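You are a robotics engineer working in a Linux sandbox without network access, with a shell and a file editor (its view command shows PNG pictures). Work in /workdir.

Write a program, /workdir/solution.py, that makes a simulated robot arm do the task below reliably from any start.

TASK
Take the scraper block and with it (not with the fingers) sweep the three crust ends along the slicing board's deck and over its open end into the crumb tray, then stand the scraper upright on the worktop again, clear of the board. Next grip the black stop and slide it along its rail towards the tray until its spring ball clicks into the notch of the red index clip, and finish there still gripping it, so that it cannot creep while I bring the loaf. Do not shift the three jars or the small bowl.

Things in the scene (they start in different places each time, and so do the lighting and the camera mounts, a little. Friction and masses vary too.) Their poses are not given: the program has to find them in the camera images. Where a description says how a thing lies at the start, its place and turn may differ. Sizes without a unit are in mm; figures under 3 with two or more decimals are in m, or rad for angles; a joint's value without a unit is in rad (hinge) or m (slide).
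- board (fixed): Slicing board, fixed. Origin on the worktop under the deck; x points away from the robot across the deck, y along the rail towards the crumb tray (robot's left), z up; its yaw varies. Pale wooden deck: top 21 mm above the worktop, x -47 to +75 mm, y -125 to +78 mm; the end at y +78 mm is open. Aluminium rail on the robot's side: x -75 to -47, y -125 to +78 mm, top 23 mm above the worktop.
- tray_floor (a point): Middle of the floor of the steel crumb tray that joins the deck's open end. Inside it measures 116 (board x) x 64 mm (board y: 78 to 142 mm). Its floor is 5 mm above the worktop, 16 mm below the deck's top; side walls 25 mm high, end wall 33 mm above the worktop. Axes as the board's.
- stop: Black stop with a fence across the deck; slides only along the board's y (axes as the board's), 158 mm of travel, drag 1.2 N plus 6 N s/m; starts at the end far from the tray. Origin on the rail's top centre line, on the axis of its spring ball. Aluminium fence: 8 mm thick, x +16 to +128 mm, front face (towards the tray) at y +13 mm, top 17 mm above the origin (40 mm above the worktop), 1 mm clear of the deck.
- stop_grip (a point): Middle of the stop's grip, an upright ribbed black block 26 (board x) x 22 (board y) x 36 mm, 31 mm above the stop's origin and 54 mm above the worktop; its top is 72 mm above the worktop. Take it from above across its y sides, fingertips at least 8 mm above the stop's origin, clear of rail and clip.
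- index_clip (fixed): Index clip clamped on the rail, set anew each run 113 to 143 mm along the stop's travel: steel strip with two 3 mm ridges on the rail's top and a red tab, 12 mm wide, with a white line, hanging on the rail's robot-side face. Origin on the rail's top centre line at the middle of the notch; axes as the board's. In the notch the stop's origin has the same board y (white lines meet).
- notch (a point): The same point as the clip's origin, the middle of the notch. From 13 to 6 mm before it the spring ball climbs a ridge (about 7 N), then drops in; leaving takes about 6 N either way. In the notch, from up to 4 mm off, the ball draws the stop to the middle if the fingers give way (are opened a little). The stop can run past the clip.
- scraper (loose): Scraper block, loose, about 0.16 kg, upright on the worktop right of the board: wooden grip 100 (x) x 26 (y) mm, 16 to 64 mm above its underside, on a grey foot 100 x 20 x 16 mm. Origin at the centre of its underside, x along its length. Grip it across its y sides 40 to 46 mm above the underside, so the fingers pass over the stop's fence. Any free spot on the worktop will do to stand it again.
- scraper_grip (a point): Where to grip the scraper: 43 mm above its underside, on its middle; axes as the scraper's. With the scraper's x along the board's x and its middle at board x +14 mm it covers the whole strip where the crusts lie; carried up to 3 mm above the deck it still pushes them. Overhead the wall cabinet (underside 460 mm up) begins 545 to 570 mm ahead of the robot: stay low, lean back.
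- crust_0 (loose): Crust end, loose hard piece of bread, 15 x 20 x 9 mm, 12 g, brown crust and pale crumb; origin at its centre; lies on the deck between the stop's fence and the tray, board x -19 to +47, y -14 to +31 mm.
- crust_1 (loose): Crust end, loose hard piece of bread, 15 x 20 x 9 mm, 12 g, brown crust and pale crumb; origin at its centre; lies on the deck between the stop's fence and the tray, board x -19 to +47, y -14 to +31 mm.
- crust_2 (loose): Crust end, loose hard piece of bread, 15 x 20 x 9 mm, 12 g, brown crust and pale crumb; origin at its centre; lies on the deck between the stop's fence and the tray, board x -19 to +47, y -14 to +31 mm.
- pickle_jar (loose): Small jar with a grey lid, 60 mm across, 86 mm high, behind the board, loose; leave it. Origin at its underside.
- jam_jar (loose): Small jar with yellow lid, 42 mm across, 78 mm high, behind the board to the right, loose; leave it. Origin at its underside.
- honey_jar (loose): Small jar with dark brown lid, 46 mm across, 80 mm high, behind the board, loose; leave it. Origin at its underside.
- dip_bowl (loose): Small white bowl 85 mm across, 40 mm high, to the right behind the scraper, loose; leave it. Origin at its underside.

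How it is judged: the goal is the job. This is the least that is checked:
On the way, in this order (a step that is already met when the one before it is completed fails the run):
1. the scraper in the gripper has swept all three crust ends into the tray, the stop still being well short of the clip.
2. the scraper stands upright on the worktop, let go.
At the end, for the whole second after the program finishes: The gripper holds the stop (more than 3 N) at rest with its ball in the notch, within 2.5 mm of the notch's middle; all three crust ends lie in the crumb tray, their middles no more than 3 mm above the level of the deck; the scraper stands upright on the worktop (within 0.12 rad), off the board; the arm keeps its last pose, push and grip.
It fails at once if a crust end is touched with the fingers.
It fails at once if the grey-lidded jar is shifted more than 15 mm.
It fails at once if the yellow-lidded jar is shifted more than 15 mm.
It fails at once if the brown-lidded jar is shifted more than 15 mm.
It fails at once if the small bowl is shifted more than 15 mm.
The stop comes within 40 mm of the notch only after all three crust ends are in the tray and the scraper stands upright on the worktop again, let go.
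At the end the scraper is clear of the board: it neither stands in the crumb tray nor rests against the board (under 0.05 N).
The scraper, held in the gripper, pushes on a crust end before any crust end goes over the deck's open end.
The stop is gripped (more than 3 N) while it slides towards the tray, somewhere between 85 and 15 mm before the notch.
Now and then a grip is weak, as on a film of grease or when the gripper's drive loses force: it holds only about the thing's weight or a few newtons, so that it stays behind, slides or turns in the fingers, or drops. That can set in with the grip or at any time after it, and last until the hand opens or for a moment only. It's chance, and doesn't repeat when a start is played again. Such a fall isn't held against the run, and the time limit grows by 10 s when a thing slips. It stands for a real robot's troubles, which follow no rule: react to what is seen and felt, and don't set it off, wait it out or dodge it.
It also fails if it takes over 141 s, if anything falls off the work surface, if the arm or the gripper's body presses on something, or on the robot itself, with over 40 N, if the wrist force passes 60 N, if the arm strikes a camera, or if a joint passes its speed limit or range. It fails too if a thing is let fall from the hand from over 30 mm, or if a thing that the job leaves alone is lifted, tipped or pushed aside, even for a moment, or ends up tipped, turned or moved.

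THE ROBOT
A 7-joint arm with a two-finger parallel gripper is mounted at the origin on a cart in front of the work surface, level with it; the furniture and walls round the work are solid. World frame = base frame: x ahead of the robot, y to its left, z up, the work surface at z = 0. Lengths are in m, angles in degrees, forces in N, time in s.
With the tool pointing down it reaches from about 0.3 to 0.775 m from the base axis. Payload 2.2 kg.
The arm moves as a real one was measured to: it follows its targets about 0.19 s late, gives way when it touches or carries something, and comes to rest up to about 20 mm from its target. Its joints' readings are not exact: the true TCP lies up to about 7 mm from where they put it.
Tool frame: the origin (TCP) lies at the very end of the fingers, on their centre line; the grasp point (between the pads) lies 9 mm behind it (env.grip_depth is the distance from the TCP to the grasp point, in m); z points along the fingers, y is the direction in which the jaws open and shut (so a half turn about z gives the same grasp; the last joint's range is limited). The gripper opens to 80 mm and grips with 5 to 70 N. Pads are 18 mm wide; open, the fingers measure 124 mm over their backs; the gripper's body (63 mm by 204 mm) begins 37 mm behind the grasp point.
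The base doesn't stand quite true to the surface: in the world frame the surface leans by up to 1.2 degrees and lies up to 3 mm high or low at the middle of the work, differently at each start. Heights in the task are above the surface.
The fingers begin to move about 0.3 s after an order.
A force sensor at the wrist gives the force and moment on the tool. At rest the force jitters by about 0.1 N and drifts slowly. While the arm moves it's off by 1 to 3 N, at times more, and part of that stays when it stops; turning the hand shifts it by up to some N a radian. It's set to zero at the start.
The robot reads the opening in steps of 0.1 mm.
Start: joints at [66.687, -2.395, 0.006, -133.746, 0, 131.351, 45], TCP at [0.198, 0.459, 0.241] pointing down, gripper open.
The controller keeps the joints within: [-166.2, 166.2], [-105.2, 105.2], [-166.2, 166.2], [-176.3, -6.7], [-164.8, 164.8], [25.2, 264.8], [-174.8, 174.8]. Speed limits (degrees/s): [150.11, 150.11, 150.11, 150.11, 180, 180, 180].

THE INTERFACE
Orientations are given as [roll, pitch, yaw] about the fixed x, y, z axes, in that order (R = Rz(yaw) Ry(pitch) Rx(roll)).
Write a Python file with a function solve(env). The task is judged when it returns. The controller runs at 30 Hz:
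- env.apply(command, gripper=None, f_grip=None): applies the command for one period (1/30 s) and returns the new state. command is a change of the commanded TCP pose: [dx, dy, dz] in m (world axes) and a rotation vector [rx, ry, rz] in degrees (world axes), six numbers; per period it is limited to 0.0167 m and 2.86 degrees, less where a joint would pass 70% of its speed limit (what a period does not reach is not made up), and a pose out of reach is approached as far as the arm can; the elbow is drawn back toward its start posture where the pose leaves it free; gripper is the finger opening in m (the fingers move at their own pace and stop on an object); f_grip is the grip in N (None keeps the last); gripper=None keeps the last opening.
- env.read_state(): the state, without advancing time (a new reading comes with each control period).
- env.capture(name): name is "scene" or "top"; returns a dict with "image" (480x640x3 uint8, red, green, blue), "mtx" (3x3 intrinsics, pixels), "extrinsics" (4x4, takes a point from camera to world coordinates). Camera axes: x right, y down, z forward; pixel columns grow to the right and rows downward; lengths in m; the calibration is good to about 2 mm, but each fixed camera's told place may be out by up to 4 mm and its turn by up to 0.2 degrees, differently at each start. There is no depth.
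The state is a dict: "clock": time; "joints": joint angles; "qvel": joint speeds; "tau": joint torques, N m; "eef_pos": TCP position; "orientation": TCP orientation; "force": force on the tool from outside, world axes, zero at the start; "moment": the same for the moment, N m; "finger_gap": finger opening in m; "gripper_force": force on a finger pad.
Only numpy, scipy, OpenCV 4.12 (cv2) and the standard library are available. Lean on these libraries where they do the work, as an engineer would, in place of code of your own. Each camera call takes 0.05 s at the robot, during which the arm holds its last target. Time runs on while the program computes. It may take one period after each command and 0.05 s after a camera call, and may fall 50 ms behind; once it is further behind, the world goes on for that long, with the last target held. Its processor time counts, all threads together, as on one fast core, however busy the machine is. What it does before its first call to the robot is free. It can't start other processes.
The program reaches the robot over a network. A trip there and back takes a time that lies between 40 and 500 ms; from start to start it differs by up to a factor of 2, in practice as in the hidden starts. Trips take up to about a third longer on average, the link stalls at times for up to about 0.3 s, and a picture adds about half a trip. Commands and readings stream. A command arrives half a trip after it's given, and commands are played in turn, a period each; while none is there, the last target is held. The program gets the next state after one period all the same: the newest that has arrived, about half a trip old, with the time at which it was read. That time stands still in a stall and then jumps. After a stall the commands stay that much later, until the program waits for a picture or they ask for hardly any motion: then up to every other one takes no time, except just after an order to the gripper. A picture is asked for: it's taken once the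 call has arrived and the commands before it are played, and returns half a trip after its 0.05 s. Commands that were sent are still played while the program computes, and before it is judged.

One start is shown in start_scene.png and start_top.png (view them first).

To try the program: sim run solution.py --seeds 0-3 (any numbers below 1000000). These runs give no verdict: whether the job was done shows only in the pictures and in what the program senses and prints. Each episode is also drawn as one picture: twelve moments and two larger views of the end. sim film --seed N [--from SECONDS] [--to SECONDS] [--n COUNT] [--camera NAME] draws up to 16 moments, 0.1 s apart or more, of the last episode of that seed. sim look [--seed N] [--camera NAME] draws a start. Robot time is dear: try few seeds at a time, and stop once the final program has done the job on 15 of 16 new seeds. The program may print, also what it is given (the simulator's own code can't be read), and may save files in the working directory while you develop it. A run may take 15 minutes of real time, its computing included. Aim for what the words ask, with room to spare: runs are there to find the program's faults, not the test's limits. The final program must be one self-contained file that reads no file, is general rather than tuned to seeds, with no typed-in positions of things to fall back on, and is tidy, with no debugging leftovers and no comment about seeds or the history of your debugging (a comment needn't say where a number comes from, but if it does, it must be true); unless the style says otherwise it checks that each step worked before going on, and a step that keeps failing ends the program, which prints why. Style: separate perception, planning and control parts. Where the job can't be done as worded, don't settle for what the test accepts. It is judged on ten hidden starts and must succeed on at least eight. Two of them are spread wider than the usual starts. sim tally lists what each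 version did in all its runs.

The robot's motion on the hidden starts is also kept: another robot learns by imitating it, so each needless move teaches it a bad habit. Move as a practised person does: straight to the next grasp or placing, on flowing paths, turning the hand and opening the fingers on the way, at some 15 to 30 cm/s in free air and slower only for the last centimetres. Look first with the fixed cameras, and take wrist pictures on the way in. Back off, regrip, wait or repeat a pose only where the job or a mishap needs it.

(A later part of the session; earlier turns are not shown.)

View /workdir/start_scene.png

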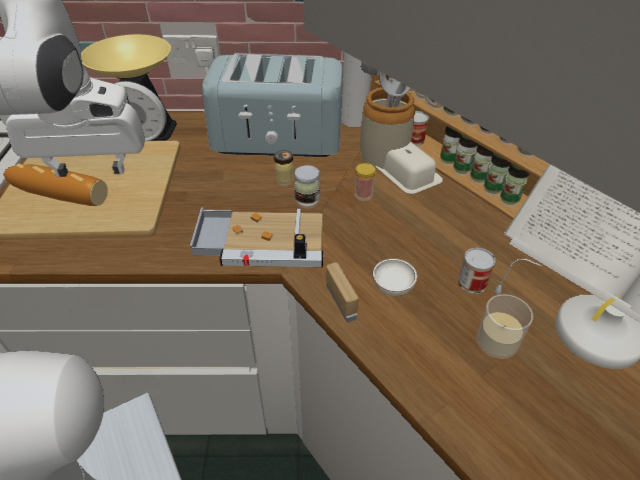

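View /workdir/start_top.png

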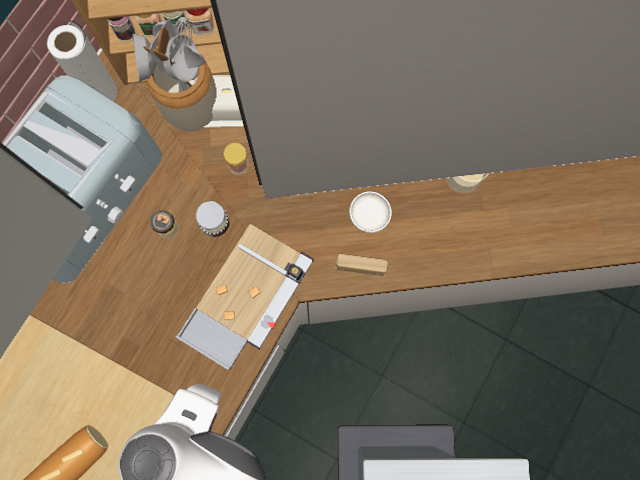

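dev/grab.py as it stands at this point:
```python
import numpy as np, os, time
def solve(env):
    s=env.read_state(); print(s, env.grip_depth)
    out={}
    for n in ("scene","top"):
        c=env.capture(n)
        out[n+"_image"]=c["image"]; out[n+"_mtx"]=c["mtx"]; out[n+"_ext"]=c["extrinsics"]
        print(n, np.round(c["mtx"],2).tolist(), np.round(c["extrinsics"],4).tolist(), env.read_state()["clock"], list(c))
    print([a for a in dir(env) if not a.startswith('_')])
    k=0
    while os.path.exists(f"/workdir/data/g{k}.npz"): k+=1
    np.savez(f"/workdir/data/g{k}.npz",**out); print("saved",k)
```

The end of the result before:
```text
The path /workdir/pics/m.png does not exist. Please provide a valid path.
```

```bash
cd /workdir; ls pics; sim look --seed 15 --camera top; ls pics
```

```text
look_1.png
look_10.png
look_11.png
look_12.png
look_13.png
look_14.png
look_2.png
look_3.png
look_4.png
look_5.png
look_6.png
look_7.png
look_8.png
look_9.png
o.png
z1.png
z_scene.png
z_top.png
picture: /workdir/pics/look_15.png
look_1.png
look_10.png
look_11.png
look_12.png
look_13.png
look_14.png
look_15.png
look_2.png
look_3.png
look_4.png
look_5.png
look_6.png
look_7.png
look_8.png
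look_9.png
o.png
z1.png
z_scene.png
z_top.png
```

```bash
cd /workdir; python3 -c "
import cv2,numpy as np
t=[cv2.imread(f'pics/look_{s}.png')[100:400,100:600] for s in range(3,15)]
cv2.imwrite('pics/m.png',np.vstack([np.hstack(t[i:i+3]) for i in range(0,12,3)]))"
```

View /workdir/pics/m.png

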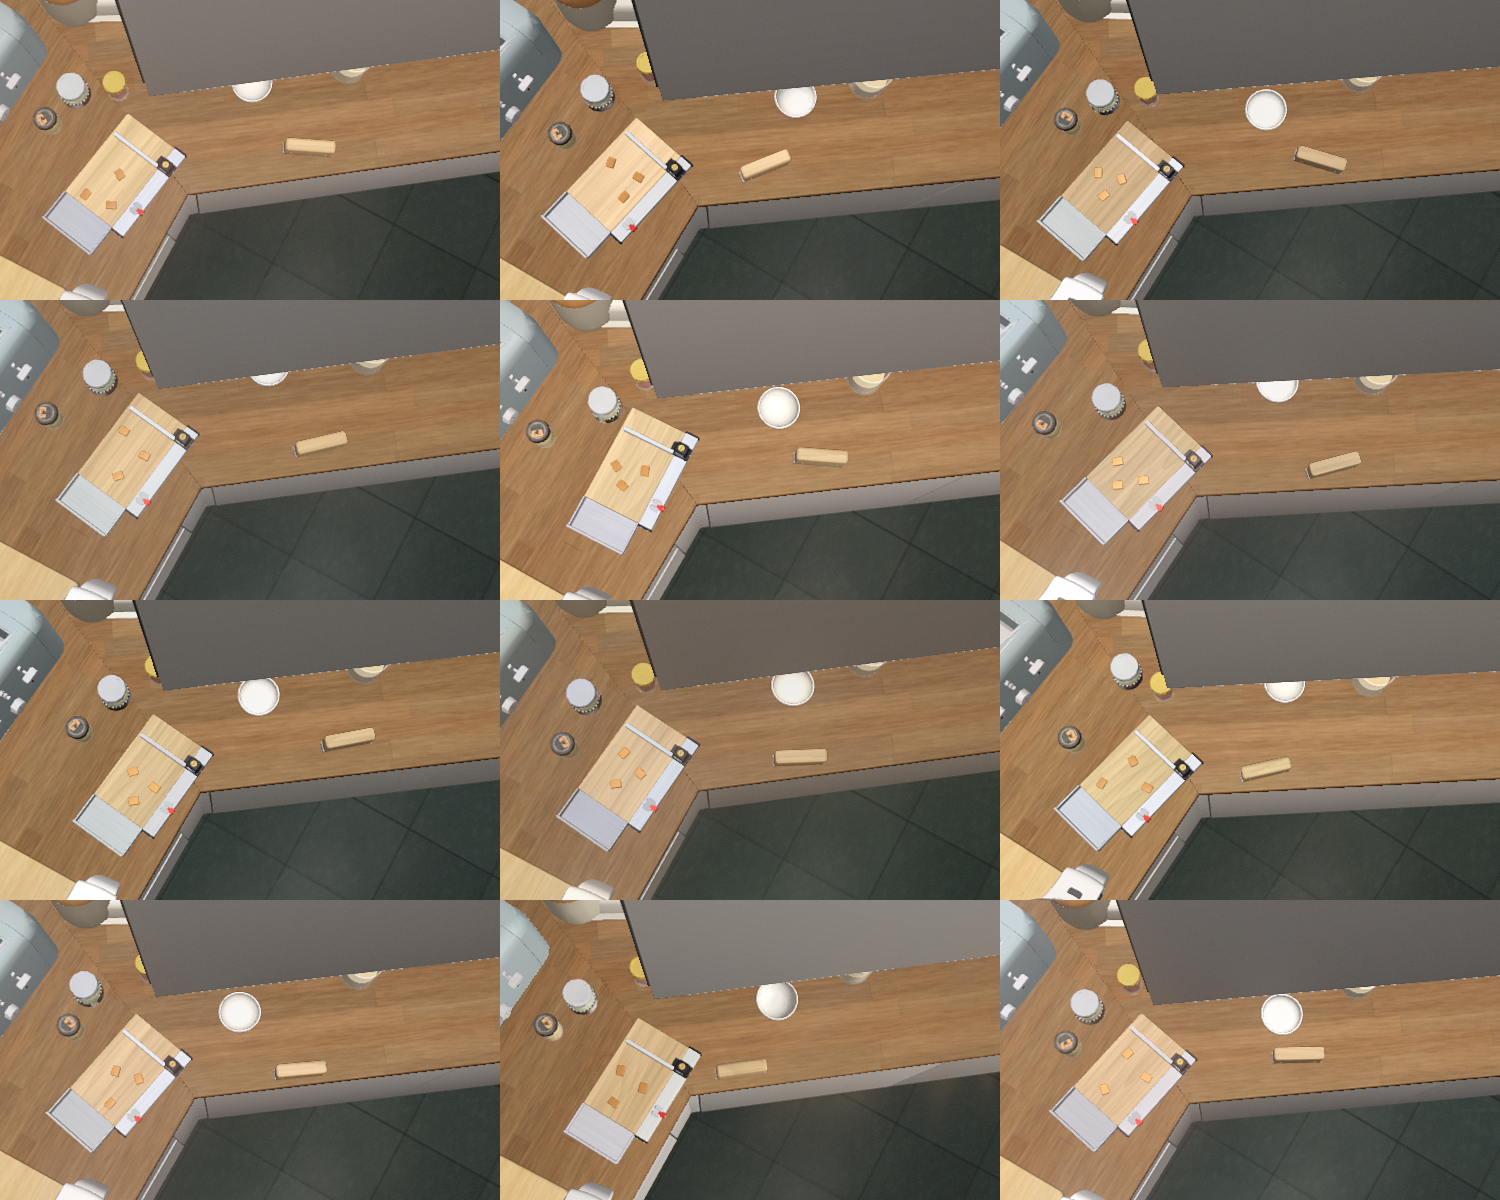

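```bash
cd /workdir; for s in 20 15 17; do sim run dev/grab.py --seeds $s | tail -2; done
cat > dev/chroma.py <<'E'
import numpy as np, cv2
rows=[]
for k in (6,7,8,2):
    d=np.load(f"data/g{k}.npz"); r=[]
    for cam,(x0,y0,x1,y1) in (("top",(140,190,480,390)),("scene",(130,190,470,390))):
        im=d[cam+"_image"][y0:y1,x0:x1].astype(np.float32)+1
        gr=im[...,1]/im[...,0]; br=im[...,2]/im[...,0]
        f=lambda a,lo,hi: cv2.applyColorMap(np.uint8(np.clip((a-lo)/(hi-lo),0,1)*255),cv2.COLORMAP_TURBO)
        r+= [np.uint8(im[...,::-1]-1), f(gr,0.6,1.05), f(br,0.3,1.1)]
    rows.append(np.hstack(r[:3])); rows.append(np.hstack(r[3:]))
cv2.imwrite("pics/c.png",cv2.resize(np.vstack(rows),None,fx=1.25,fy=1.25))
E
python3 dev/chroma.py
```

View /workdir/pics/c.png

```text
    saved 6
1 run
    saved 7
1 run
    saved 8
1 run
```

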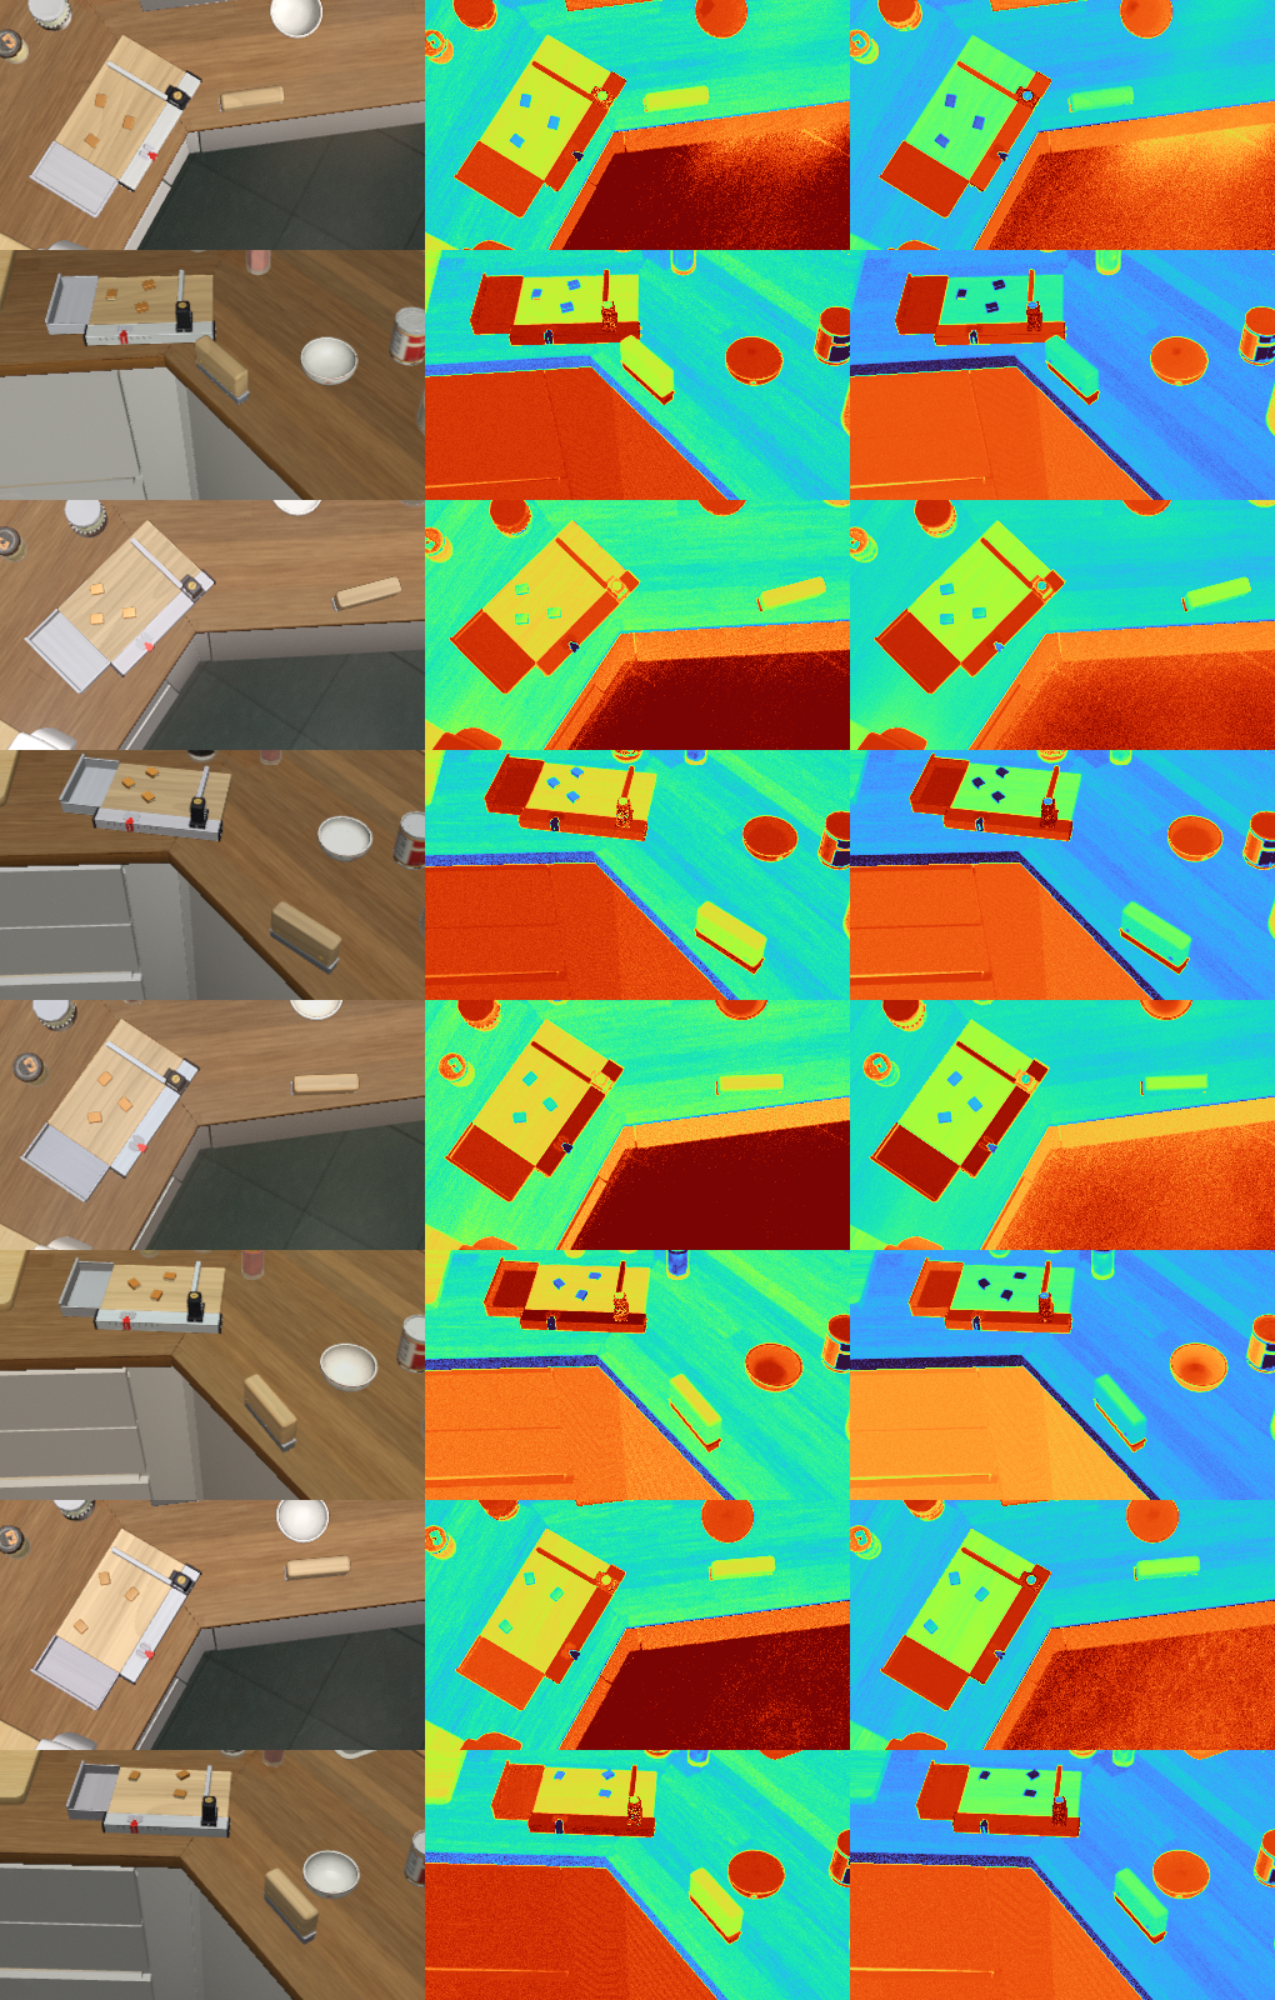

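```bash
cd /workdir; cat > dev/fitv.py <<'E'
import numpy as np, cv2, time, sys
from scipy.optimize import least_squares
from scipy.spatial.transform import Rotation
MM=1e-3
def pose(x=0,y=0,z=0,yaw=0):
    T=np.eye(4); T[:3,:3]=Rotation.from_euler("z",yaw).as_matrix(); T[:3,3]=x,y,z; return T
def box(x0,x1,y0,y1,z0,z1):
    return np.array([(x,y,z) for x in (x0,x1) for y in (y0,y1) for z in (z0,z1)])*MM
def tf(T,p): return np.asarray(p)@T[:3,:3].T+T[:3,3]
def rect(d,cam,T,z,ext,s):
    P=d[cam+"_mtx"]@np.linalg.inv(d[cam+"_ext"])[:3]@T
    x0,x1,y0,y1=ext
    A=np.array([[0,-s,x1],[-s,0,y1],[0,0,z],[0,0,1.]])
    return cv2.warpPerspective(d[cam+"_image"],P@A,(round((y1-y0)/s),round((x1-x0)/s)),flags=cv2.INTER_CUBIC|cv2.WARP_INVERSE_MAP)
for k in range(9):
    d=np.load(f"data/g{k}.npz")
    for cam in ("top","scene"):
        im=d[cam+"_image"].astype(np.float32)+1
        p=(im[...,1]+im[...,2])/(2*im[...,0])
        h,e=np.histogram(p[190:390,140:480],np.arange(0.3,1.2,0.02))
        pk=[round(e[i]+0.01,2) for i in range(1,len(h)-1) if h[i]>=h[i-1] and h[i]>h[i+1] and h[i]>300]
        print(k,cam,[float(x) for x in pk], end=" | ")
    print()
d=np.load("data/g6.npz")
a=cv2.resize(d["scene_image"][195:325,160:345,::-1],None,fx=8,fy=8,interpolation=cv2.INTER_CUBIC)
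d=np.load("data/g1.npz")
b=cv2.resize(d["scene_image"][330:410,345:420,::-1],None,fx=8,fy=8,interpolation=cv2.INTER_CUBIC)
c=cv2.resize(d["scene_image"][205:285,200:310,::-1],None,fx=8,fy=8,interpolation=cv2.INTER_CUBIC)
cv2.imwrite("pics/z1.png",np.vstack([a,np.hstack([b,c])]))
E
python3 dev/fitv.py
```

View /workdir/pics/z1.png

```text
0 top [0.63, 0.77, 0.93, 1.01] | 0 scene [0.49, 0.61, 0.69, 0.75, 0.83, 0.87, 0.95, 1.03] | 
1 top [0.63, 0.77, 0.91, 0.99, 1.03] | 1 scene [0.47, 0.59, 0.67, 0.73, 0.83, 0.93, 0.99] | 
2 top [0.63, 0.77, 0.93, 0.99] | 2 scene [0.49, 0.61, 0.71, 0.75, 0.97] | 
3 top [0.63, 0.77, 0.93, 1.01] | 3 scene [0.63, 0.71, 0.75, 0.97] | 
4 top [0.65, 0.81, 0.91, 0.99, 1.03, 1.09] | 4 scene [0.47, 0.63, 0.79, 0.93, 1.01, 1.07] | 
5 top [0.65, 0.79, 0.93, 1.01, 1.07] | 5 scene [0.63, 0.75, 0.85, 0.95, 0.99] | 
6 top [0.63, 0.75, 0.95, 0.99] | 6 scene [0.49, 0.61, 0.73, 0.87, 0.97, 1.01] | 
7 top [0.67, 0.79, 0.91, 1.01] | 7 scene [0.49, 0.61, 0.71, 0.77, 0.85, 0.97] | 
8 top [0.67, 0.79, 0.87, 1.03] | 8 scene [0.47, 0.61, 0.75, 0.83, 0.91, 0.99, 1.03] |
```

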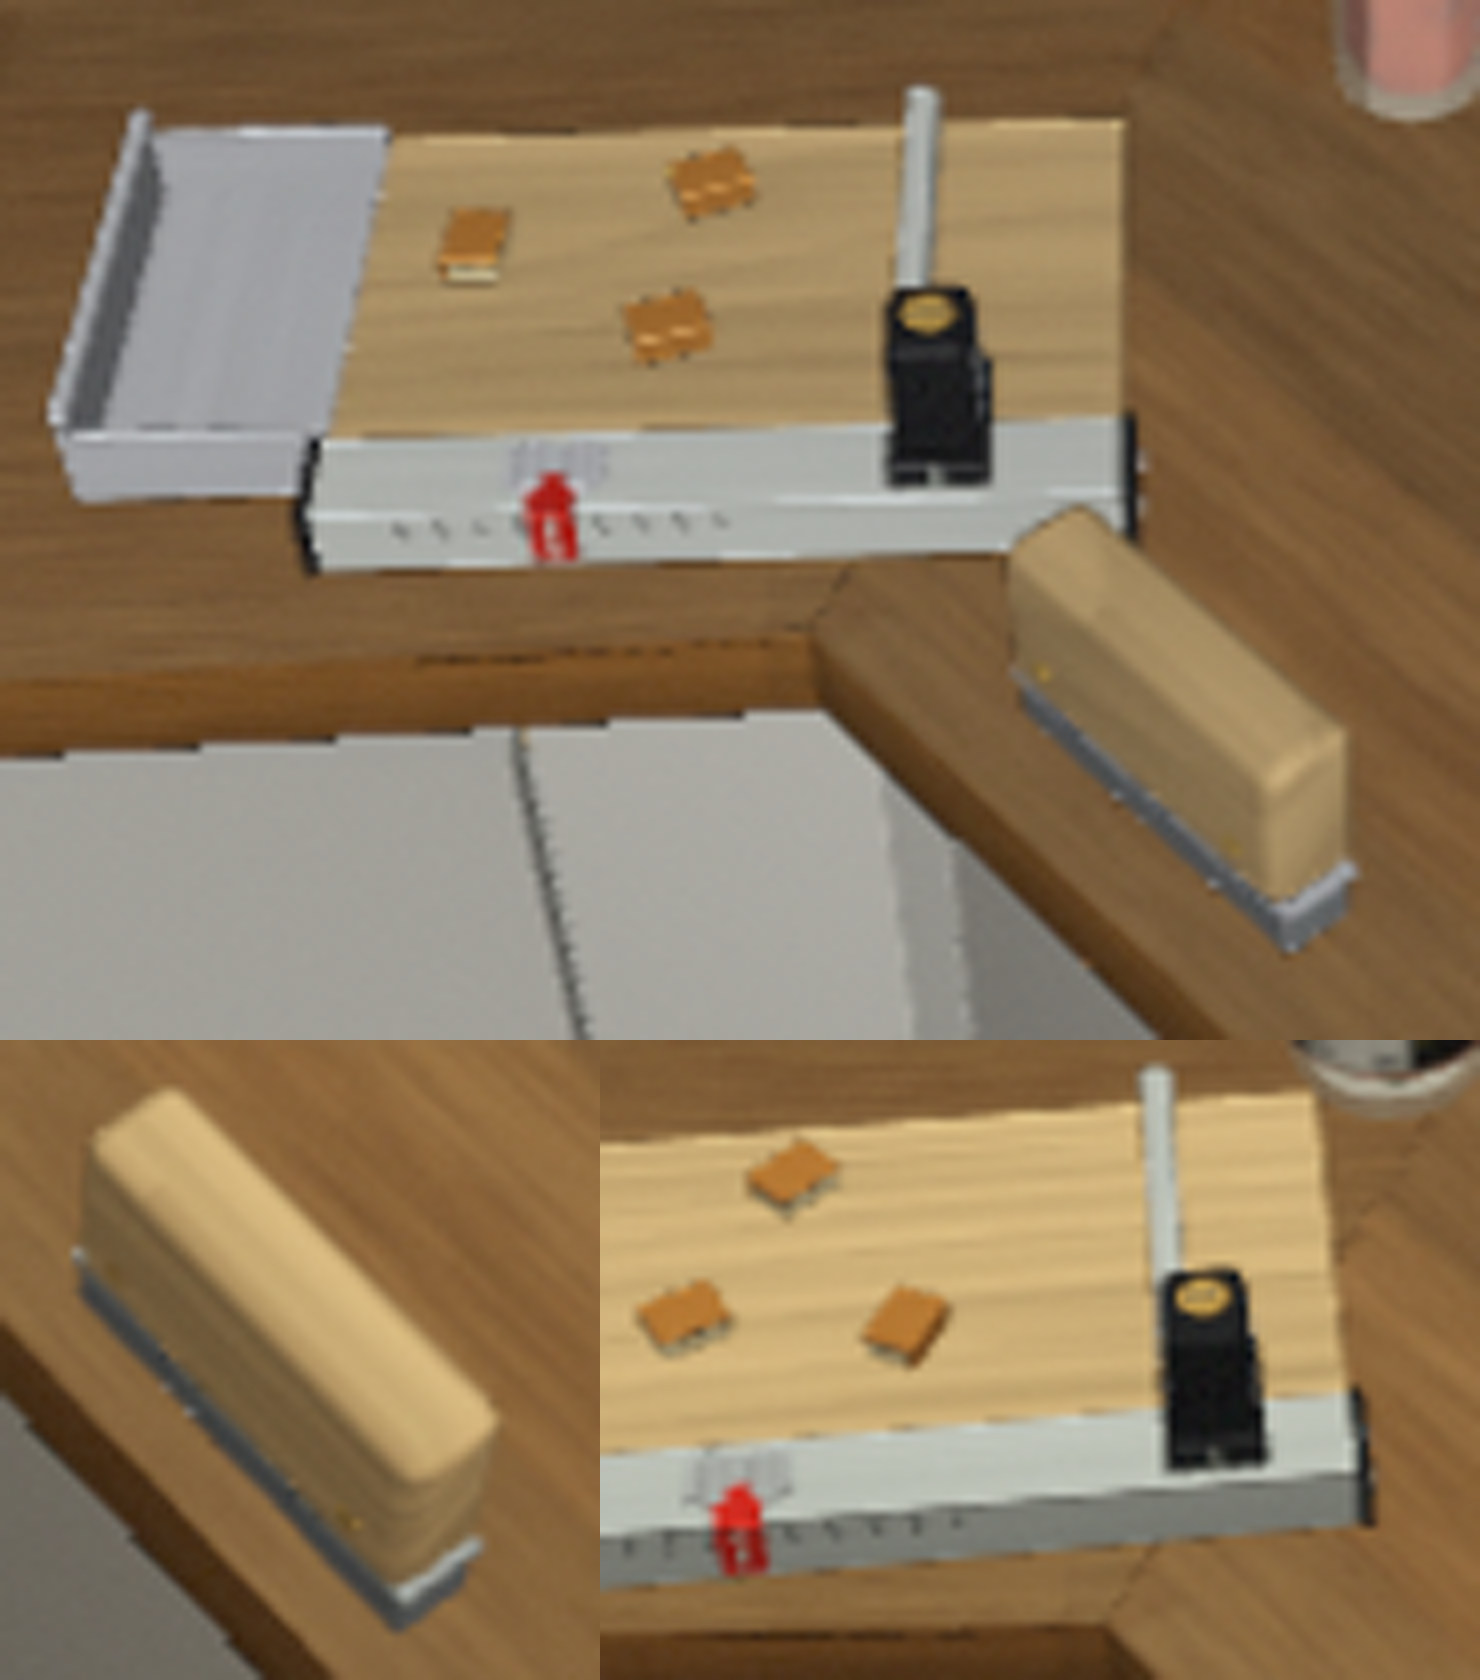

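```bash
cd /workdir; cat > dev/p_head.py <<'E'
"""Sweep the crust ends into the crumb tray with the scraper, then set the stop in its notch.

Perception fits the known shapes to the two fixed cameras' pictures, planning turns the fitted
poses into paths, control streams those paths to the arm, and the job ties the three together.
Lengths are in m and angles in rad, except in box(), which takes mm.
"""
import cv2
import numpy as np
from scipy.optimize import least_squares
from scipy.spatial.transform import Rotation

MM = 1e-3
DT = 1 / 30
UP = np.array([0.0, 0.0, 1.0])


class Failure(Exception):
    """A step cannot be completed; the message says why."""


# ---------------------------------------------------------------------------------------------
# Geometry
# ---------------------------------------------------------------------------------------------

def pose(x=0.0, y=0.0, z=0.0, yaw=0.0):
    c, s = np.cos(yaw), np.sin(yaw)
    return np.array([[c, -s, 0, x], [s, c, 0, y], [0, 0, 1, z], [0, 0, 0, 1.0]])


def transform(frame, points):
    return np.asarray(points) @ frame[:3, :3].T + frame[:3, 3]


def local(frame, points):
    return (np.asarray(points) - frame[:3, 3]) @ frame[:3, :3]


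def yaw_of(frame):
    return np.arctan2(frame[1, 0], frame[0, 0])


def wrap(angle, period=2 * np.pi):
    return (angle + period / 2) % period - period / 2


def box(x0, x1, y0, y1, z0, z1, bevel=0):
    """Corner points, in m, of a box given in mm."""
    insets = bevel * (1 - np.eye(3)) if bevel else np.zeros((1, 3))
    return MM * np.array([(x, y, z) for a, b, c in insets for x in (x0 + a, x1 - a)
                          for y in (y0 + b, y1 - b) for z in (z0 + c, z1 - c)])


# Paleness of the materials, on a scale from the worktop to bare metal.
WORKTOP, WOOD, METAL = 0.0, 0.36, 1.0

DECK_Z = 21 * MM
DECK_END_Y = 78 * MM
RAIL_X = -61 * MM
RAIL_Z = 23 * MM
FENCE_FRONT_Y = 13 * MM
STOP_GRIP_Z = 54 * MM
STOP_WIDTH = 22 * MM
SCRAPER_WIDTH = 26 * MM
SCRAPER_HEIGHT = 64 * MM
SCRAPER_GRIP_Z = 43 * MM
FOOT_HALF_WIDTH = 10 * MM
LANE_X = 14 * MM

# Convex parts with their materials, in the order in which they hide each other.
BOARD_PARTS = [(box(-47, 75, 78, 145, 0, 25), METAL), (box(-47, 75, 142, 145, 0, 33), METAL),
               (box(-47, 75, -125, 78, 0, 21), WOOD), (box(-75, -47, -127, 80, 0, 23), METAL)]
STOP_PARTS = [(box(16, 128, 5, 13, -1, 17), METAL), (box(-14, 16, -13, 13, 0, 13), METAL),
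              (box(-13, 13, -11, 11, 13, 49), METAL)]
SCRAPER_PARTS = [(box(-50, 50, -10, 10, 0, 16), METAL), (box(-52, 52, -13, 13, 14, 16), METAL),
                 (box(-50, 50, -13, 13, 16, 64, bevel=3), WOOD)]


def placed(parts, frame):
    return [(transform(frame, points), material) for points, material in parts]


def board_model(board, stop_y):
    return placed(BOARD_PARTS, board) + placed(STOP_PARTS, board @ pose(RAIL_X, stop_y, RAIL_Z))

E
cat > dev/p_perc.py <<'E'

# ---------------------------------------------------------------------------------------------
# Perception
# ---------------------------------------------------------------------------------------------

WORK_AREA = (0.2, 0.8, -0.45, 0.7)


class View:
    """A calibrated picture. Its paleness, a colour ratio, tells materials apart in any light."""

    def __init__(self, shot, correction=None, levels=None):
        camera = shot["extrinsics"] if correction is None else correction @ shot["extrinsics"]
        self.centre = camera[:3, 3]
        self.matrix = shot["mtx"] @ np.linalg.inv(camera)[:3]
        self.rgb = shot["image"].astype(np.float32) + 1
        self.ratio = (self.rgb[..., 1] + self.rgb[..., 2]) / (2 * self.rgb[..., 0])
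        self.set_levels(*(levels or (0.63, 1.0)))

    def set_levels(self, worktop, metal):
        self.levels = (worktop, metal)
        self.pale = np.clip((self.ratio - worktop) / (metal - worktop), -1, 1).astype(np.float32)

    def project(self, points):
        h = np.asarray(points) @ self.matrix[:, :3].T + self.matrix[:, 3]
        return h[..., :2] / h[..., 2:]

    def sample(self, image, points):
        uv = self.project(points).astype(np.float32).reshape(-1, 1, 2)
        return cv2.remap(image, uv, None, cv2.INTER_LINEAR)[:, 0]

    def plan(self, image, frame, z, area, step):
        """The image on the plane at height z of a frame; rows run along x, columns along y."""
        x0, x1, y0, y1 = area
        grid = np.array([[0, step, x0], [step, 0, y0], [0, 0, z], [0, 0, 1]])
        size = (round((y1 - y0) / step) + 1, round((x1 - x0) / step) + 1)
        return cv2.warpPerspective(image, self.matrix @ frame @ grid, size,
                                   flags=cv2.INTER_LINEAR | cv2.WARP_INVERSE_MAP)

    def window(self, parts, margin):
        uv = self.project(np.vstack([points for points, _ in parts]))
        limit = self.pale.shape[::-1]
        low = np.clip(uv.min(0) - margin, 0, np.subtract(limit, 8)).astype(int)
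        high = np.clip(uv.max(0) + margin, low + 8, limit).astype(int)
        return np.s_[low[1]:high[1], low[0]:high[0]]

    def draw(self, parts, window, fine=4):
        """The paleness that these parts would show in a window of the picture."""
        rows, cols = window
        size = (cols.stop - cols.start, rows.stop - rows.start)
        canvas = np.zeros((size[1] * fine, size[0] * fine), np.uint8)
        for points, material in parts:
            uv = (self.project(points) - (cols.start, rows.start) + 0.5) * fine - 0.5
            hull = cv2.convexHull(np.round(uv * 16).astype(np.int32))
            cv2.fillConvexPoly(canvas, hull, round(250 * material), shift=4)
        return cv2.resize(canvas, size, interpolation=cv2.INTER_AREA).astype(np.float32) / 250


def fit_model(views, model, guess, steps, spread, scenery=(), masks=None, blurs=(2.0, 0.7)):
    """The parameters, within about `spread` of the guess, at which model() best matches the views."""
    guess, steps, spread = (np.asarray(a, float) for a in (guess, steps, spread))
    windows = [view.window(model(guess), 10) for view in views]
    weights = [np.ones(v.pale[w].shape, bool) if masks is None else masks[i][w]
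               for i, (v, w) in enumerate(zip(views, windows))]
    seen = [np.maximum(v.pale[w], 0) for v, w in zip(views, windows)]

    def residuals(x, blur):
        parts = list(scenery) + model(guess + x * steps)
        errors = [cv2.GaussianBlur((v.draw(parts, w) - s) * k, (0, 0), blur)[::2, ::2].ravel()
                  for v, w, s, k in zip(views, windows, seen, weights)]
        return np.concatenate(errors + [0.1 * x * steps / spread])

    def jacobian(x, blur):
        return np.column_stack([(residuals(x + d, blur) - residuals(x - d, blur)) / 2
                                for d in np.eye(len(x))])

    x = np.zeros(len(guess))
    for blur in blurs:
        x = least_squares(residuals, x, jacobian, args=(blur,), loss="soft_l1", f_scale=0.15,
                          x_scale=4.0, max_nfev=6, ftol=3e-3).x
    return guess + x * steps


def search_plan(plan, step, yaws, template, method):
    """Best (score, x, y, yaw) of a centred template on a plan of the work area."""
    middle = (template.shape[0] - 1) / 2
    best = (-np.inf, 0, 0, 0)
    for yaw in yaws:
        turn = cv2.getRotationMatrix2D((middle, middle), np.degrees(yaw), 1)
        scores = cv2.matchTemplate(plan, cv2.warpAffine(template, turn, template.shape), method)
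        _, score, _, (col, row) = cv2.minMaxLoc(scores)
        best = max(best, (score, WORK_AREA[0] + (row + middle) * step,
                          WORK_AREA[2] + (col + middle) * step, yaw))
    return best


def plan_template(patches, radius, step):
    """Zero-mean, unit-norm template of rectangles (x0, x1, y0, y1, value) given in mm."""
    half = round(radius / step)
    x, y = np.mgrid[-half:half + 1, -half:half + 1] * step / MM
    template = np.full(x.shape, np.nan, np.float32)
    for x0, x1, y0, y1, value in patches:
        template[(x0 <= x) & (x <= x1) & (y0 <= y) & (y <= y1)] = value
    template = np.nan_to_num(template - np.nanmean(template))
    return template / np.linalg.norm(template)


def find_board_roughly(top):
    step = 6 * MM
    plan = top.plan(cv2.blur(top.pale, (3, 3)), np.eye(4), DECK_Z, WORK_AREA, step)
    template = plan_template([(-90, 90, -140, 160, WORKTOP), (-47, 75, -125, 78, WOOD),
                              (-75, -47, -125, 78, METAL), (-47, 75, 78, 145, METAL)], 0.165, step)
    _, x, y, yaw = search_plan(plan, step, np.radians(np.arange(-20, 111, 4)), template, cv2.TM_CCORR)
    return pose(x, y, 0, yaw)


def grid_points(xs, ys, z):
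    return np.array([(x, y, z) for x in xs for y in ys])


def measure_levels(view, board):
    """The colour ratios of worktop and metal in this light, from round and on the board."""
    beside = grid_points((-0.11, 0.1), np.linspace(-0.15, 0.17, 40), 0)
    ends = grid_points(np.linspace(-0.05, 0.08, 20), (-0.15, 0.185), 0)
    tray = grid_points(np.linspace(-0.025, 0.055, 10), np.linspace(0.095, 0.125, 6), 0.01)
    return (np.percentile(view.sample(view.ratio, transform(board, np.vstack([beside, ends]))), 35),
            np.median(view.sample(view.ratio, transform(board, tray))))


def centre_of_run(ys, profile, width):
    """Middle and strength of the stretch of this width where a profile is highest."""
    half = round(width / 2 / (ys[1] - ys[0]))
    mean = np.convolve(profile, np.ones(2 * half + 1) / (2 * half + 1), "same")
    peak = int(np.argmax(mean))
    near = np.abs(ys - ys[peak]) < width / 2 + 4 * MM
    weight = np.clip(profile[near] / max(mean[peak], 1e-6) - 0.25, 1e-9, 0.5)
    return np.average(ys[near], weights=weight), mean[peak]


def rail_profile(view, image, board, lines):
    ys = np.arange(-0.12, 0.0745, 0.5 * MM)
    rows = [view.sample(image, transform(board, grid_points([x * MM], ys, z * MM))) for x, z in lines]
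    return ys, np.mean(rows, axis=0)


def find_notch(view, board):
    """Board y of the middle of the clip's red tab."""
    red = (view.rgb[..., 0] - view.rgb[..., 1]) / view.rgb[..., 0]
    ys, profile = rail_profile(view, red, board, [(-76, z) for z in (12, 15, 18, 21, 24)])
    y, strength = centre_of_run(ys, profile - np.median(profile), 12 * MM)
    return y if strength > 0.15 else None


def find_stop(view, board):
    """Board y of the middle of the stop's black base, which stands out against the rail."""
    ys, profile = rail_profile(view, view.rgb[..., 1], board, [(-74, z) for z in (27, 29, 31)])
    y, strength = centre_of_run(ys, 1 - profile / np.percentile(profile, 60), 26 * MM)
    return y if strength > 0.35 else None


def without_clutter(view):
    """Mask of the pixels that are not part of some broad grey thing, such as the hand."""
    grey = cv2.morphologyEx(np.uint8(view.pale > 0.65), cv2.MORPH_OPEN, np.ones((9, 9), np.uint8))
    return cv2.dilate(grey, np.ones((3, 3), np.uint8)) == 0


def woodness(view):
    return np.clip(1 - np.abs(cv2.blur(view.pale, (3, 3)) - WOOD) / 0.3, 0, 1)


def find_scraper_roughly(top, board):
    step = 4 * MM
    plan = top.plan(woodness(top), np.eye(4), SCRAPER_HEIGHT - 8 * MM, WORK_AREA, step)
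    template = plan_template([(-64, 64, -28, 28, 0), (-48, 48, -12, 12, 1)], 0.072, step)
    score, x, y, yaw = search_plan(plan, step, np.radians(np.arange(0, 180, 9)), template, cv2.TM_CCORR)
    return pose(x, y, 0, yaw), score
E
cat dev/p_head.py dev/p_perc.py > dev/per.py
cat > dev/t1.py <<'E'
from per import *
import time
out=[]
for k in range(9):
    d=np.load(f"../data/g{k}.npz")
    shots={c:dict(image=d[c+"_image"],mtx=d[c+"_mtx"],extrinsics=d[c+"_ext"]) for c in("top","scene")}
    t0=time.process_time()
    V={c:View(s) for c,s in shots.items()}
    B=find_board_roughly(V["top"]); t1=time.process_time()
    print(k,"rough",np.round(B[:2,3],3),round(np.degrees(yaw_of(B))))
    F={}
    for c,v in V.items():
        v.set_levels(*measure_levels(v,B))
        p=fit_model([v],lambda p:board_model(pose(p[0],p[1],0,p[2]),p[3]),[*B[:2,3],yaw_of(B),-0.09],[MM,MM,0.01,MM],[.02,.02,.1,.02])
        F[c]=pose(p[0],p[1],0,p[2])
        print("  ",c,np.round(v.levels,2),np.round(p[:2]*1e3,1),round(np.degrees(p[2]),2),round(p[3]*1e3,1),find_stop(v,F[c]),find_notch(v,F[c]))
    t2=time.process_time()
    V["scene"]=View(shots["scene"],F["top"]@np.linalg.inv(F["scene"]),V["scene"].levels) if 0 else V["scene"]
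    S,sc=find_scraper_roughly(V["top"],B); t3=time.process_time()
    vs=list(V.values())
    q=fit_model(vs,lambda p:placed(SCRAPER_PARTS,pose(*p)),[*S[:3,3],yaw_of(S)],[MM,MM,MM,.02],[.02,.02,.01,.2],masks=[without_clutter(v) for v in vs])
    print("   scraper",round(sc,2),np.round(S[:2,3]*1e3),round(np.degrees(yaw_of(S))),np.round(q[:3]*1e3,1),round(np.degrees(q[3]),1),"t",np.round(np.diff([t0,t1,t2,t3,time.process_time()]),2))
    row=[]
    for c,v in V.items():
        for parts in (board_model(F[c],p[3]),placed(SCRAPER_PARTS,pose(*q))):
            w=v.window(parts,10); e=v.draw(parts,w)-v.pale[w]
            im=np.uint8(np.clip(128+e*250,0,255)); im=cv2.resize(im,None,fx=2.5,fy=2.5,interpolation=cv2.INTER_NEAREST)
            cv=np.zeros((420,440 if len(parts)>3 else 240),np.uint8); im=im[:420,:cv.shape[1]]; cv[:im.shape[0],:im.shape[1]]=im; row.append(cv)
    out.append(np.hstack(row))
cv2.imwrite("../pics/r.png",np.vstack([out[i] for i in (0,2,6,7)]))
E
cd dev; OMP_NUM_THREADS=1 python3 t1.py
```

View /workdir/pics/r.png

```text
0 rough [0.494 0.414] 52
   top [0.62 1.  ] [495.8 413.3] 50.12 -98.3 -0.09822861790031781 0.036198325942979996
   scene [0.62 1.03] [491.4 417.7] 49.95 -97.5 -0.09843974831417837 0.03663688084056394
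   scraper 7.31 [540.  54.] 117 [540.7  56.4  -8.6] 114.6 t [0.01 0.05 0.01 0.02]
1 rough [0.446 0.402] 64
   top [0.63 1.03] [443.3 403.9] 64.87 -91.6 -0.09144369747769637 0.027101791504362486
   scene [0.59 1.  ] [448.6 402. ] 64.78 -91.7 -0.09183832759821978 0.027434028782452033
   scraper 7.52 [544. 370.] 63 [533.  377.7 -22.8] 49.9 t [0.01 0.04 0.01 0.02]
2 rough [0.476 0.408] 60
   top [0.62 0.99] [475.7 409.7] 58.95 -95.6 -0.09516981195767381 0.02804647287305139
   scene [0.62 1.  ] [475.9 408.4] 59.46 -93.3 -0.09223803520574236 0.0299623695923817
   scraper 7.38 [544.  94.] 90 [545.4  93.9   1.5] 93.8 t [0.01 0.04 0.01 0.01]
3 rough [0.482 0.414] 48
   top [0.63 1.01] [484.8 417.3] 48.71 -86.4 -0.08655340580636077 0.0412662355948318
   scene [0.64 1.01] [483.3 427. ] 48.18 -87.9 -0.08907128675042175 0.04145444268238314
   scraper 7.63 [524.  14.] 81 [522.5  13.3   0.8] 79.6 t [0.01 0.04 0.01 0.02]
4 rough [0.494 0.438] 52
   top [0.65 1.02] [492.8 438.2] 53.39 -98.2 -0.09775712465342175 0.025862683127121356
   scene [0.62 1.04] [491.8 442.1] 53.35 -98.2 -0.0989834267024562 0.026242150983400405
   scraper 7.16 [492. 186.] 99 [490.3 187.2  -0.7] 99.3 t [0.01 0.05 0.01 0.02]
5 rough [0.476 0.426] 52
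   top [0.64 1.01] [478.3 424.8] 49.88 -95.7 -0.09573217678447117 0.02618053930085937
   scene [0.64 1.03] [478.4 426.1] 50.1 -96.6 -0.09654212455894674 0.02633886217597196
   scraper 7.61 [516. 102.] 90 [515.7  99.    1. ] 88.4 t [0.01 0.04 0.01 0.01]
6 rough [0.47 0.39] 60
   top [0.62 0.99] [469.1 388.3] 57.83 -81.2 -0.08126737247074514 0.01668904857254229
   scene [0.59 1.02] [471.9 390.7] 58.41 -79.8 -0.07843557672279018 0.019005946419417274
   scraper 7.73 [500. 182.] 99 [501.3 178.2   8.3] 96.5 t [0.01 0.04 0.01 0.02]
7 rough [0.488 0.396] 48
   top [0.66 1.01] [489.7 399.9] 49.48 -92.8 -0.0924485691489969 0.0182756796512214
   scene [0.61 1.04] [488.5 395.2] 49.19 -91.8 -0.09221821640047952 0.01958048917689692
   scraper 8.06 [528.  22.] 108 [530.6  21.1 -14.2] 107.7 t [0.01 0.04 0.01 0.02]
8 rough [0.482 0.414] 56
   top [0.66 1.03] [482.7 418.2] 54.91 -88.5 -0.08833345688631422 0.025780103254410672
   scene [0.63 1.03] [487.8 423.7] 55.06 -88.1 -0.08827114730578392 0.026521755533395305
   scraper 6.69 [576. 370.] 54 [561.  370.8   7.5] 44.5 t [0.01 0.04 0.01 0.02]
```

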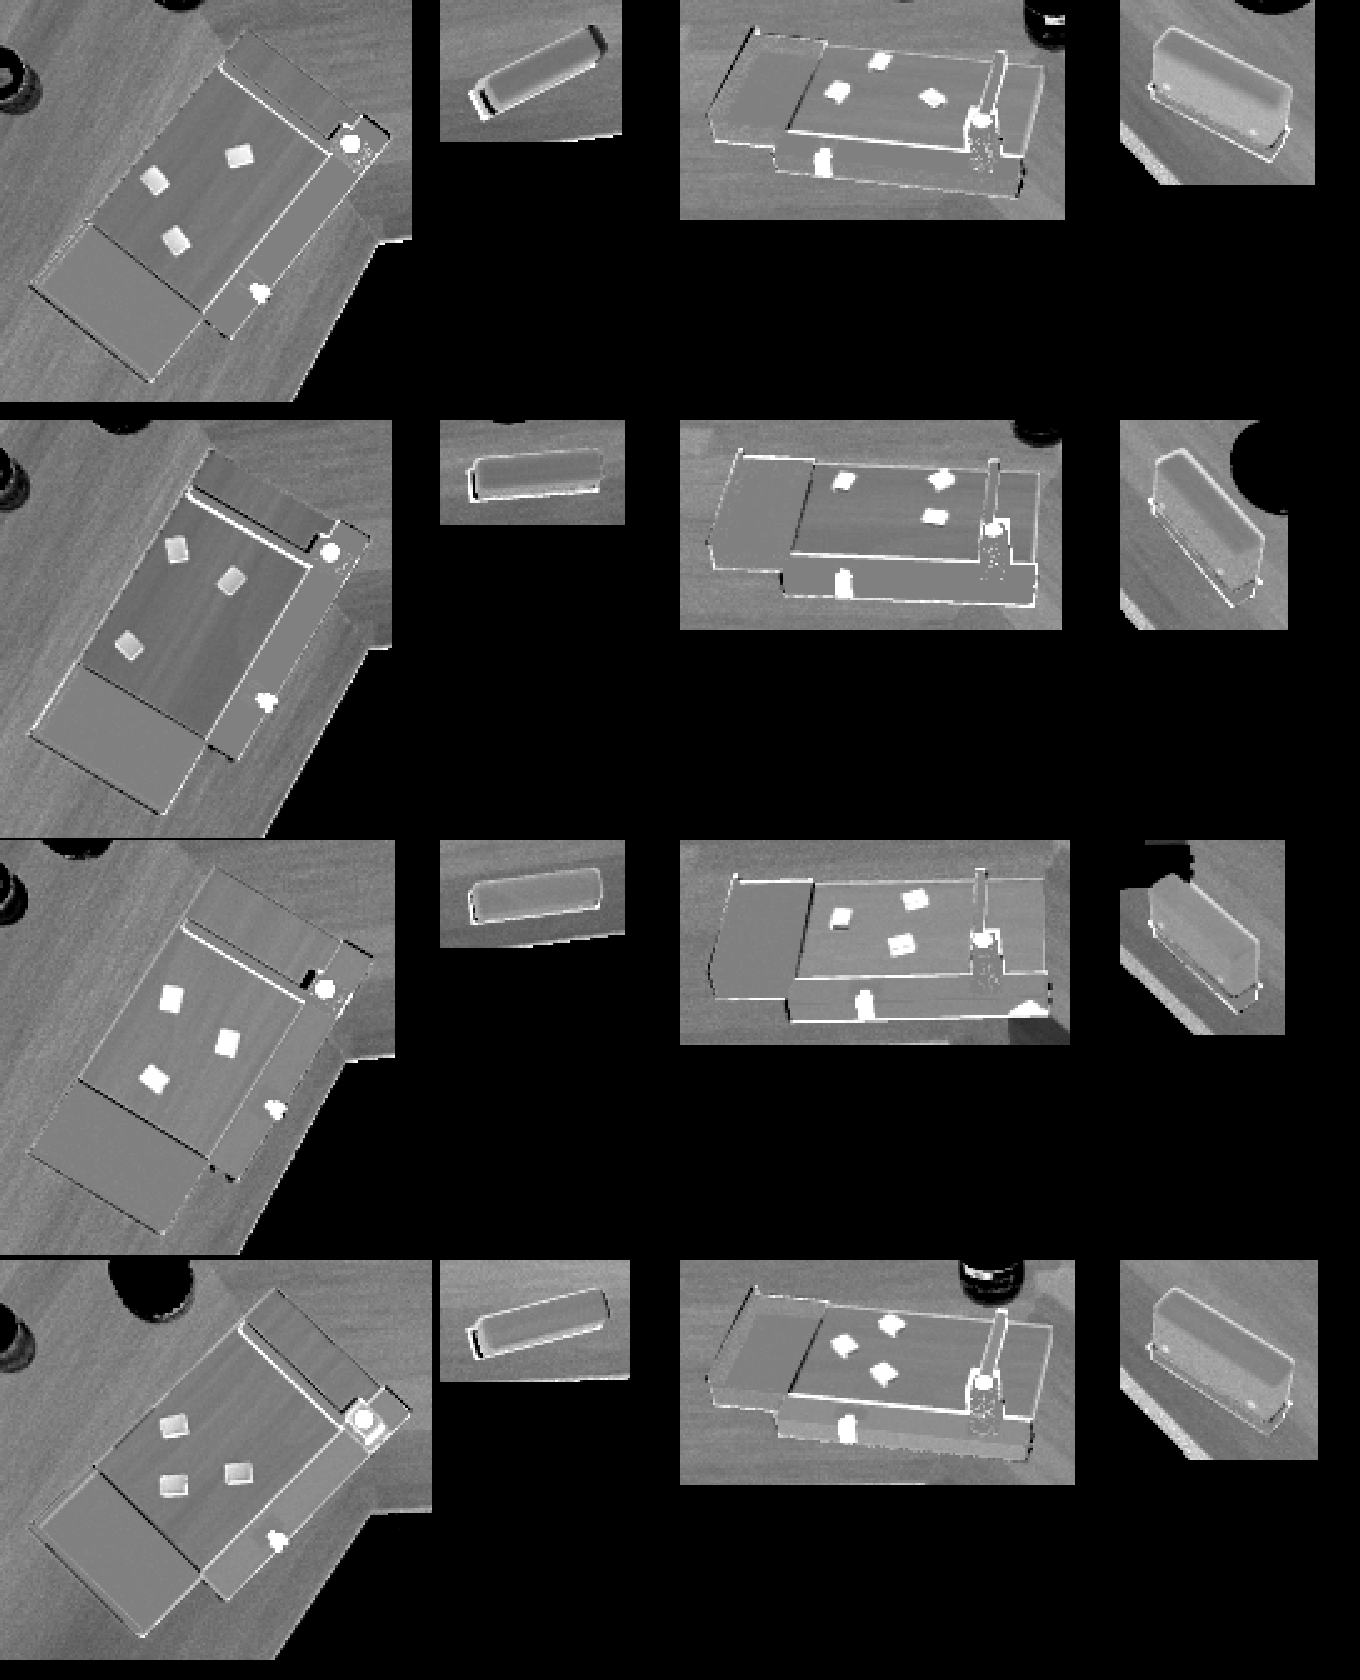

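```bash
cd /workdir/dev; sed -i 's/x_scale=4.0, max_nfev=6, ftol=3e-3/x_scale=4.0, max_nfev=15, ftol=1e-5, xtol=1e-3/' p_perc.py
python3 - <<'E'
s=open('p_perc.py').read()
s=s.replace('''    template = plan_template([(-64''','''    x, y = np.indices(plan.shape) * step + np.reshape(WORK_AREA[::2], (2, 1, 1))
    on_board = local(board, np.dstack([x, y, 0 * x]))
    plan[on_board[..., 1] > -0.13] = 0
    template = plan_template([(-64''')
open('p_perc.py','w').write(s)
E
cat p_head.py p_perc.py > per.py;  OMP_NUM_THREADS=1 python3 t1.py
```

```text
0 rough [0.494 0.414] 52
   top [0.62 1.  ] [495.9 413.3] 50.14 -98.5 -0.09814231727163031 0.03628877256665421
   scene [0.62 1.03] [491.4 417.7] 49.95 -97.5 -0.09843974831417837 0.03663688084056394
   scraper 7.31 [540.  54.] 117 [540.8  56.5  -9.2] 114.9 t [0.01 0.06 0.01 0.02]
1 rough [0.446 0.402] 64
   top [0.63 1.03] [443.3 403.8] 64.85 -91.7 -0.09146645263453328 0.027097571033120337
   scene [0.59 1.  ] [448.6 402. ] 64.77 -91.7 -0.0918529497604675 0.027421171931397727
   scraper 6.84 [516. -14.] 99 [521.9 -16.8  -2.4] 95.4 t [0.01 0.06 0.01 0.02]
2 rough [0.476 0.408] 60
   top [0.62 0.99] [475.7 409.7] 58.94 -95.6 -0.09516076920473023 0.02805195330772038
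   scene [0.62 1.  ] [475.9 408.4] 59.47 -93.3 -0.09223651755278273 0.02996888951577248
   scraper 7.38 [544.  94.] 90 [545.4  93.9   1.5] 93.8 t [0.01 0.06 0.01 0.02]
3 rough [0.482 0.414] 48
   top [0.63 1.01] [484.8 417.3] 48.69 -86.5 -0.08655977039018505 0.0412621568176584
   scene [0.64 1.01] [483.3 427. ] 48.18 -87.9 -0.08907128675042175 0.04145444268238314
   scraper 7.63 [524.  14.] 81 [ 5.229e+02  1.370e+01 -5.000e-01] 79.5 t [0.01 0.05 0.01 0.03]
4 rough [0.494 0.438] 52
   top [0.65 1.02] [492.8 438.1] 53.39 -98.2 -0.09775869548274202 0.02585346742018381
   scene [0.62 1.04] [491.7 442.2] 53.41 -98.3 -0.09900489033093773 0.02620004585948164
   scraper 6.3 [492. 178.] 99 [490.2 187.1  -0.6] 99.2 t [0.01 0.06 0.01 0.04]
5 rough [0.476 0.426] 52
   top [0.64 1.01] [478.2 424.8] 49.89 -95.7 -0.09579764065959062 0.026094661060922706
   scene [0.64 1.03] [478.5 426. ] 50.09 -96.3 -0.09647142711208286 0.026419804661037168
   scraper 7.61 [516. 102.] 90 [515.8  99.    1. ] 88.4 t [0.01 0.06 0.01 0.02]
6 rough [0.47 0.39] 60
   top [0.62 0.99] [469.1 388.3] 57.81 -81.3 -0.08134720675186308 0.01663673895260865
   scene [0.59 1.02] [471.9 390.7] 58.41 -79.8 -0.07843557672279018 0.019005946419417274
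   scraper 4.85 [504. 154.] 90 [501.9 179.5   6.5] 95.7 t [0.01 0.05 0.01 0.03]
7 rough [0.488 0.396] 48
   top [0.66 1.01] [489.7 399.9] 49.49 -93.0 -0.09241308476930753 0.01831500968787061
   scene [0.61 1.04] [488.5 395. ] 49.22 -91.9 -0.0921300139126435 0.01961747885349681
   scraper 8.06 [528.  22.] 108 [530.5  21.1 -14. ] 107.7 t [0.01 0.05 0.01 0.02]
8 rough [0.482 0.414] 56
   top [0.66 1.03] [482.6 418.1] 54.94 -88.5 -0.08832415937142947 0.025790545081476213
   scene [0.63 1.03] [487.7 423.7] 55.06 -88.1 -0.08831965896235236 0.02646215006430114
   scraper 6.2 [512.  90.] 90 [514.7  87.5  -1.2] 88.9 t [0.01 0.06 0.01 0.02]
```

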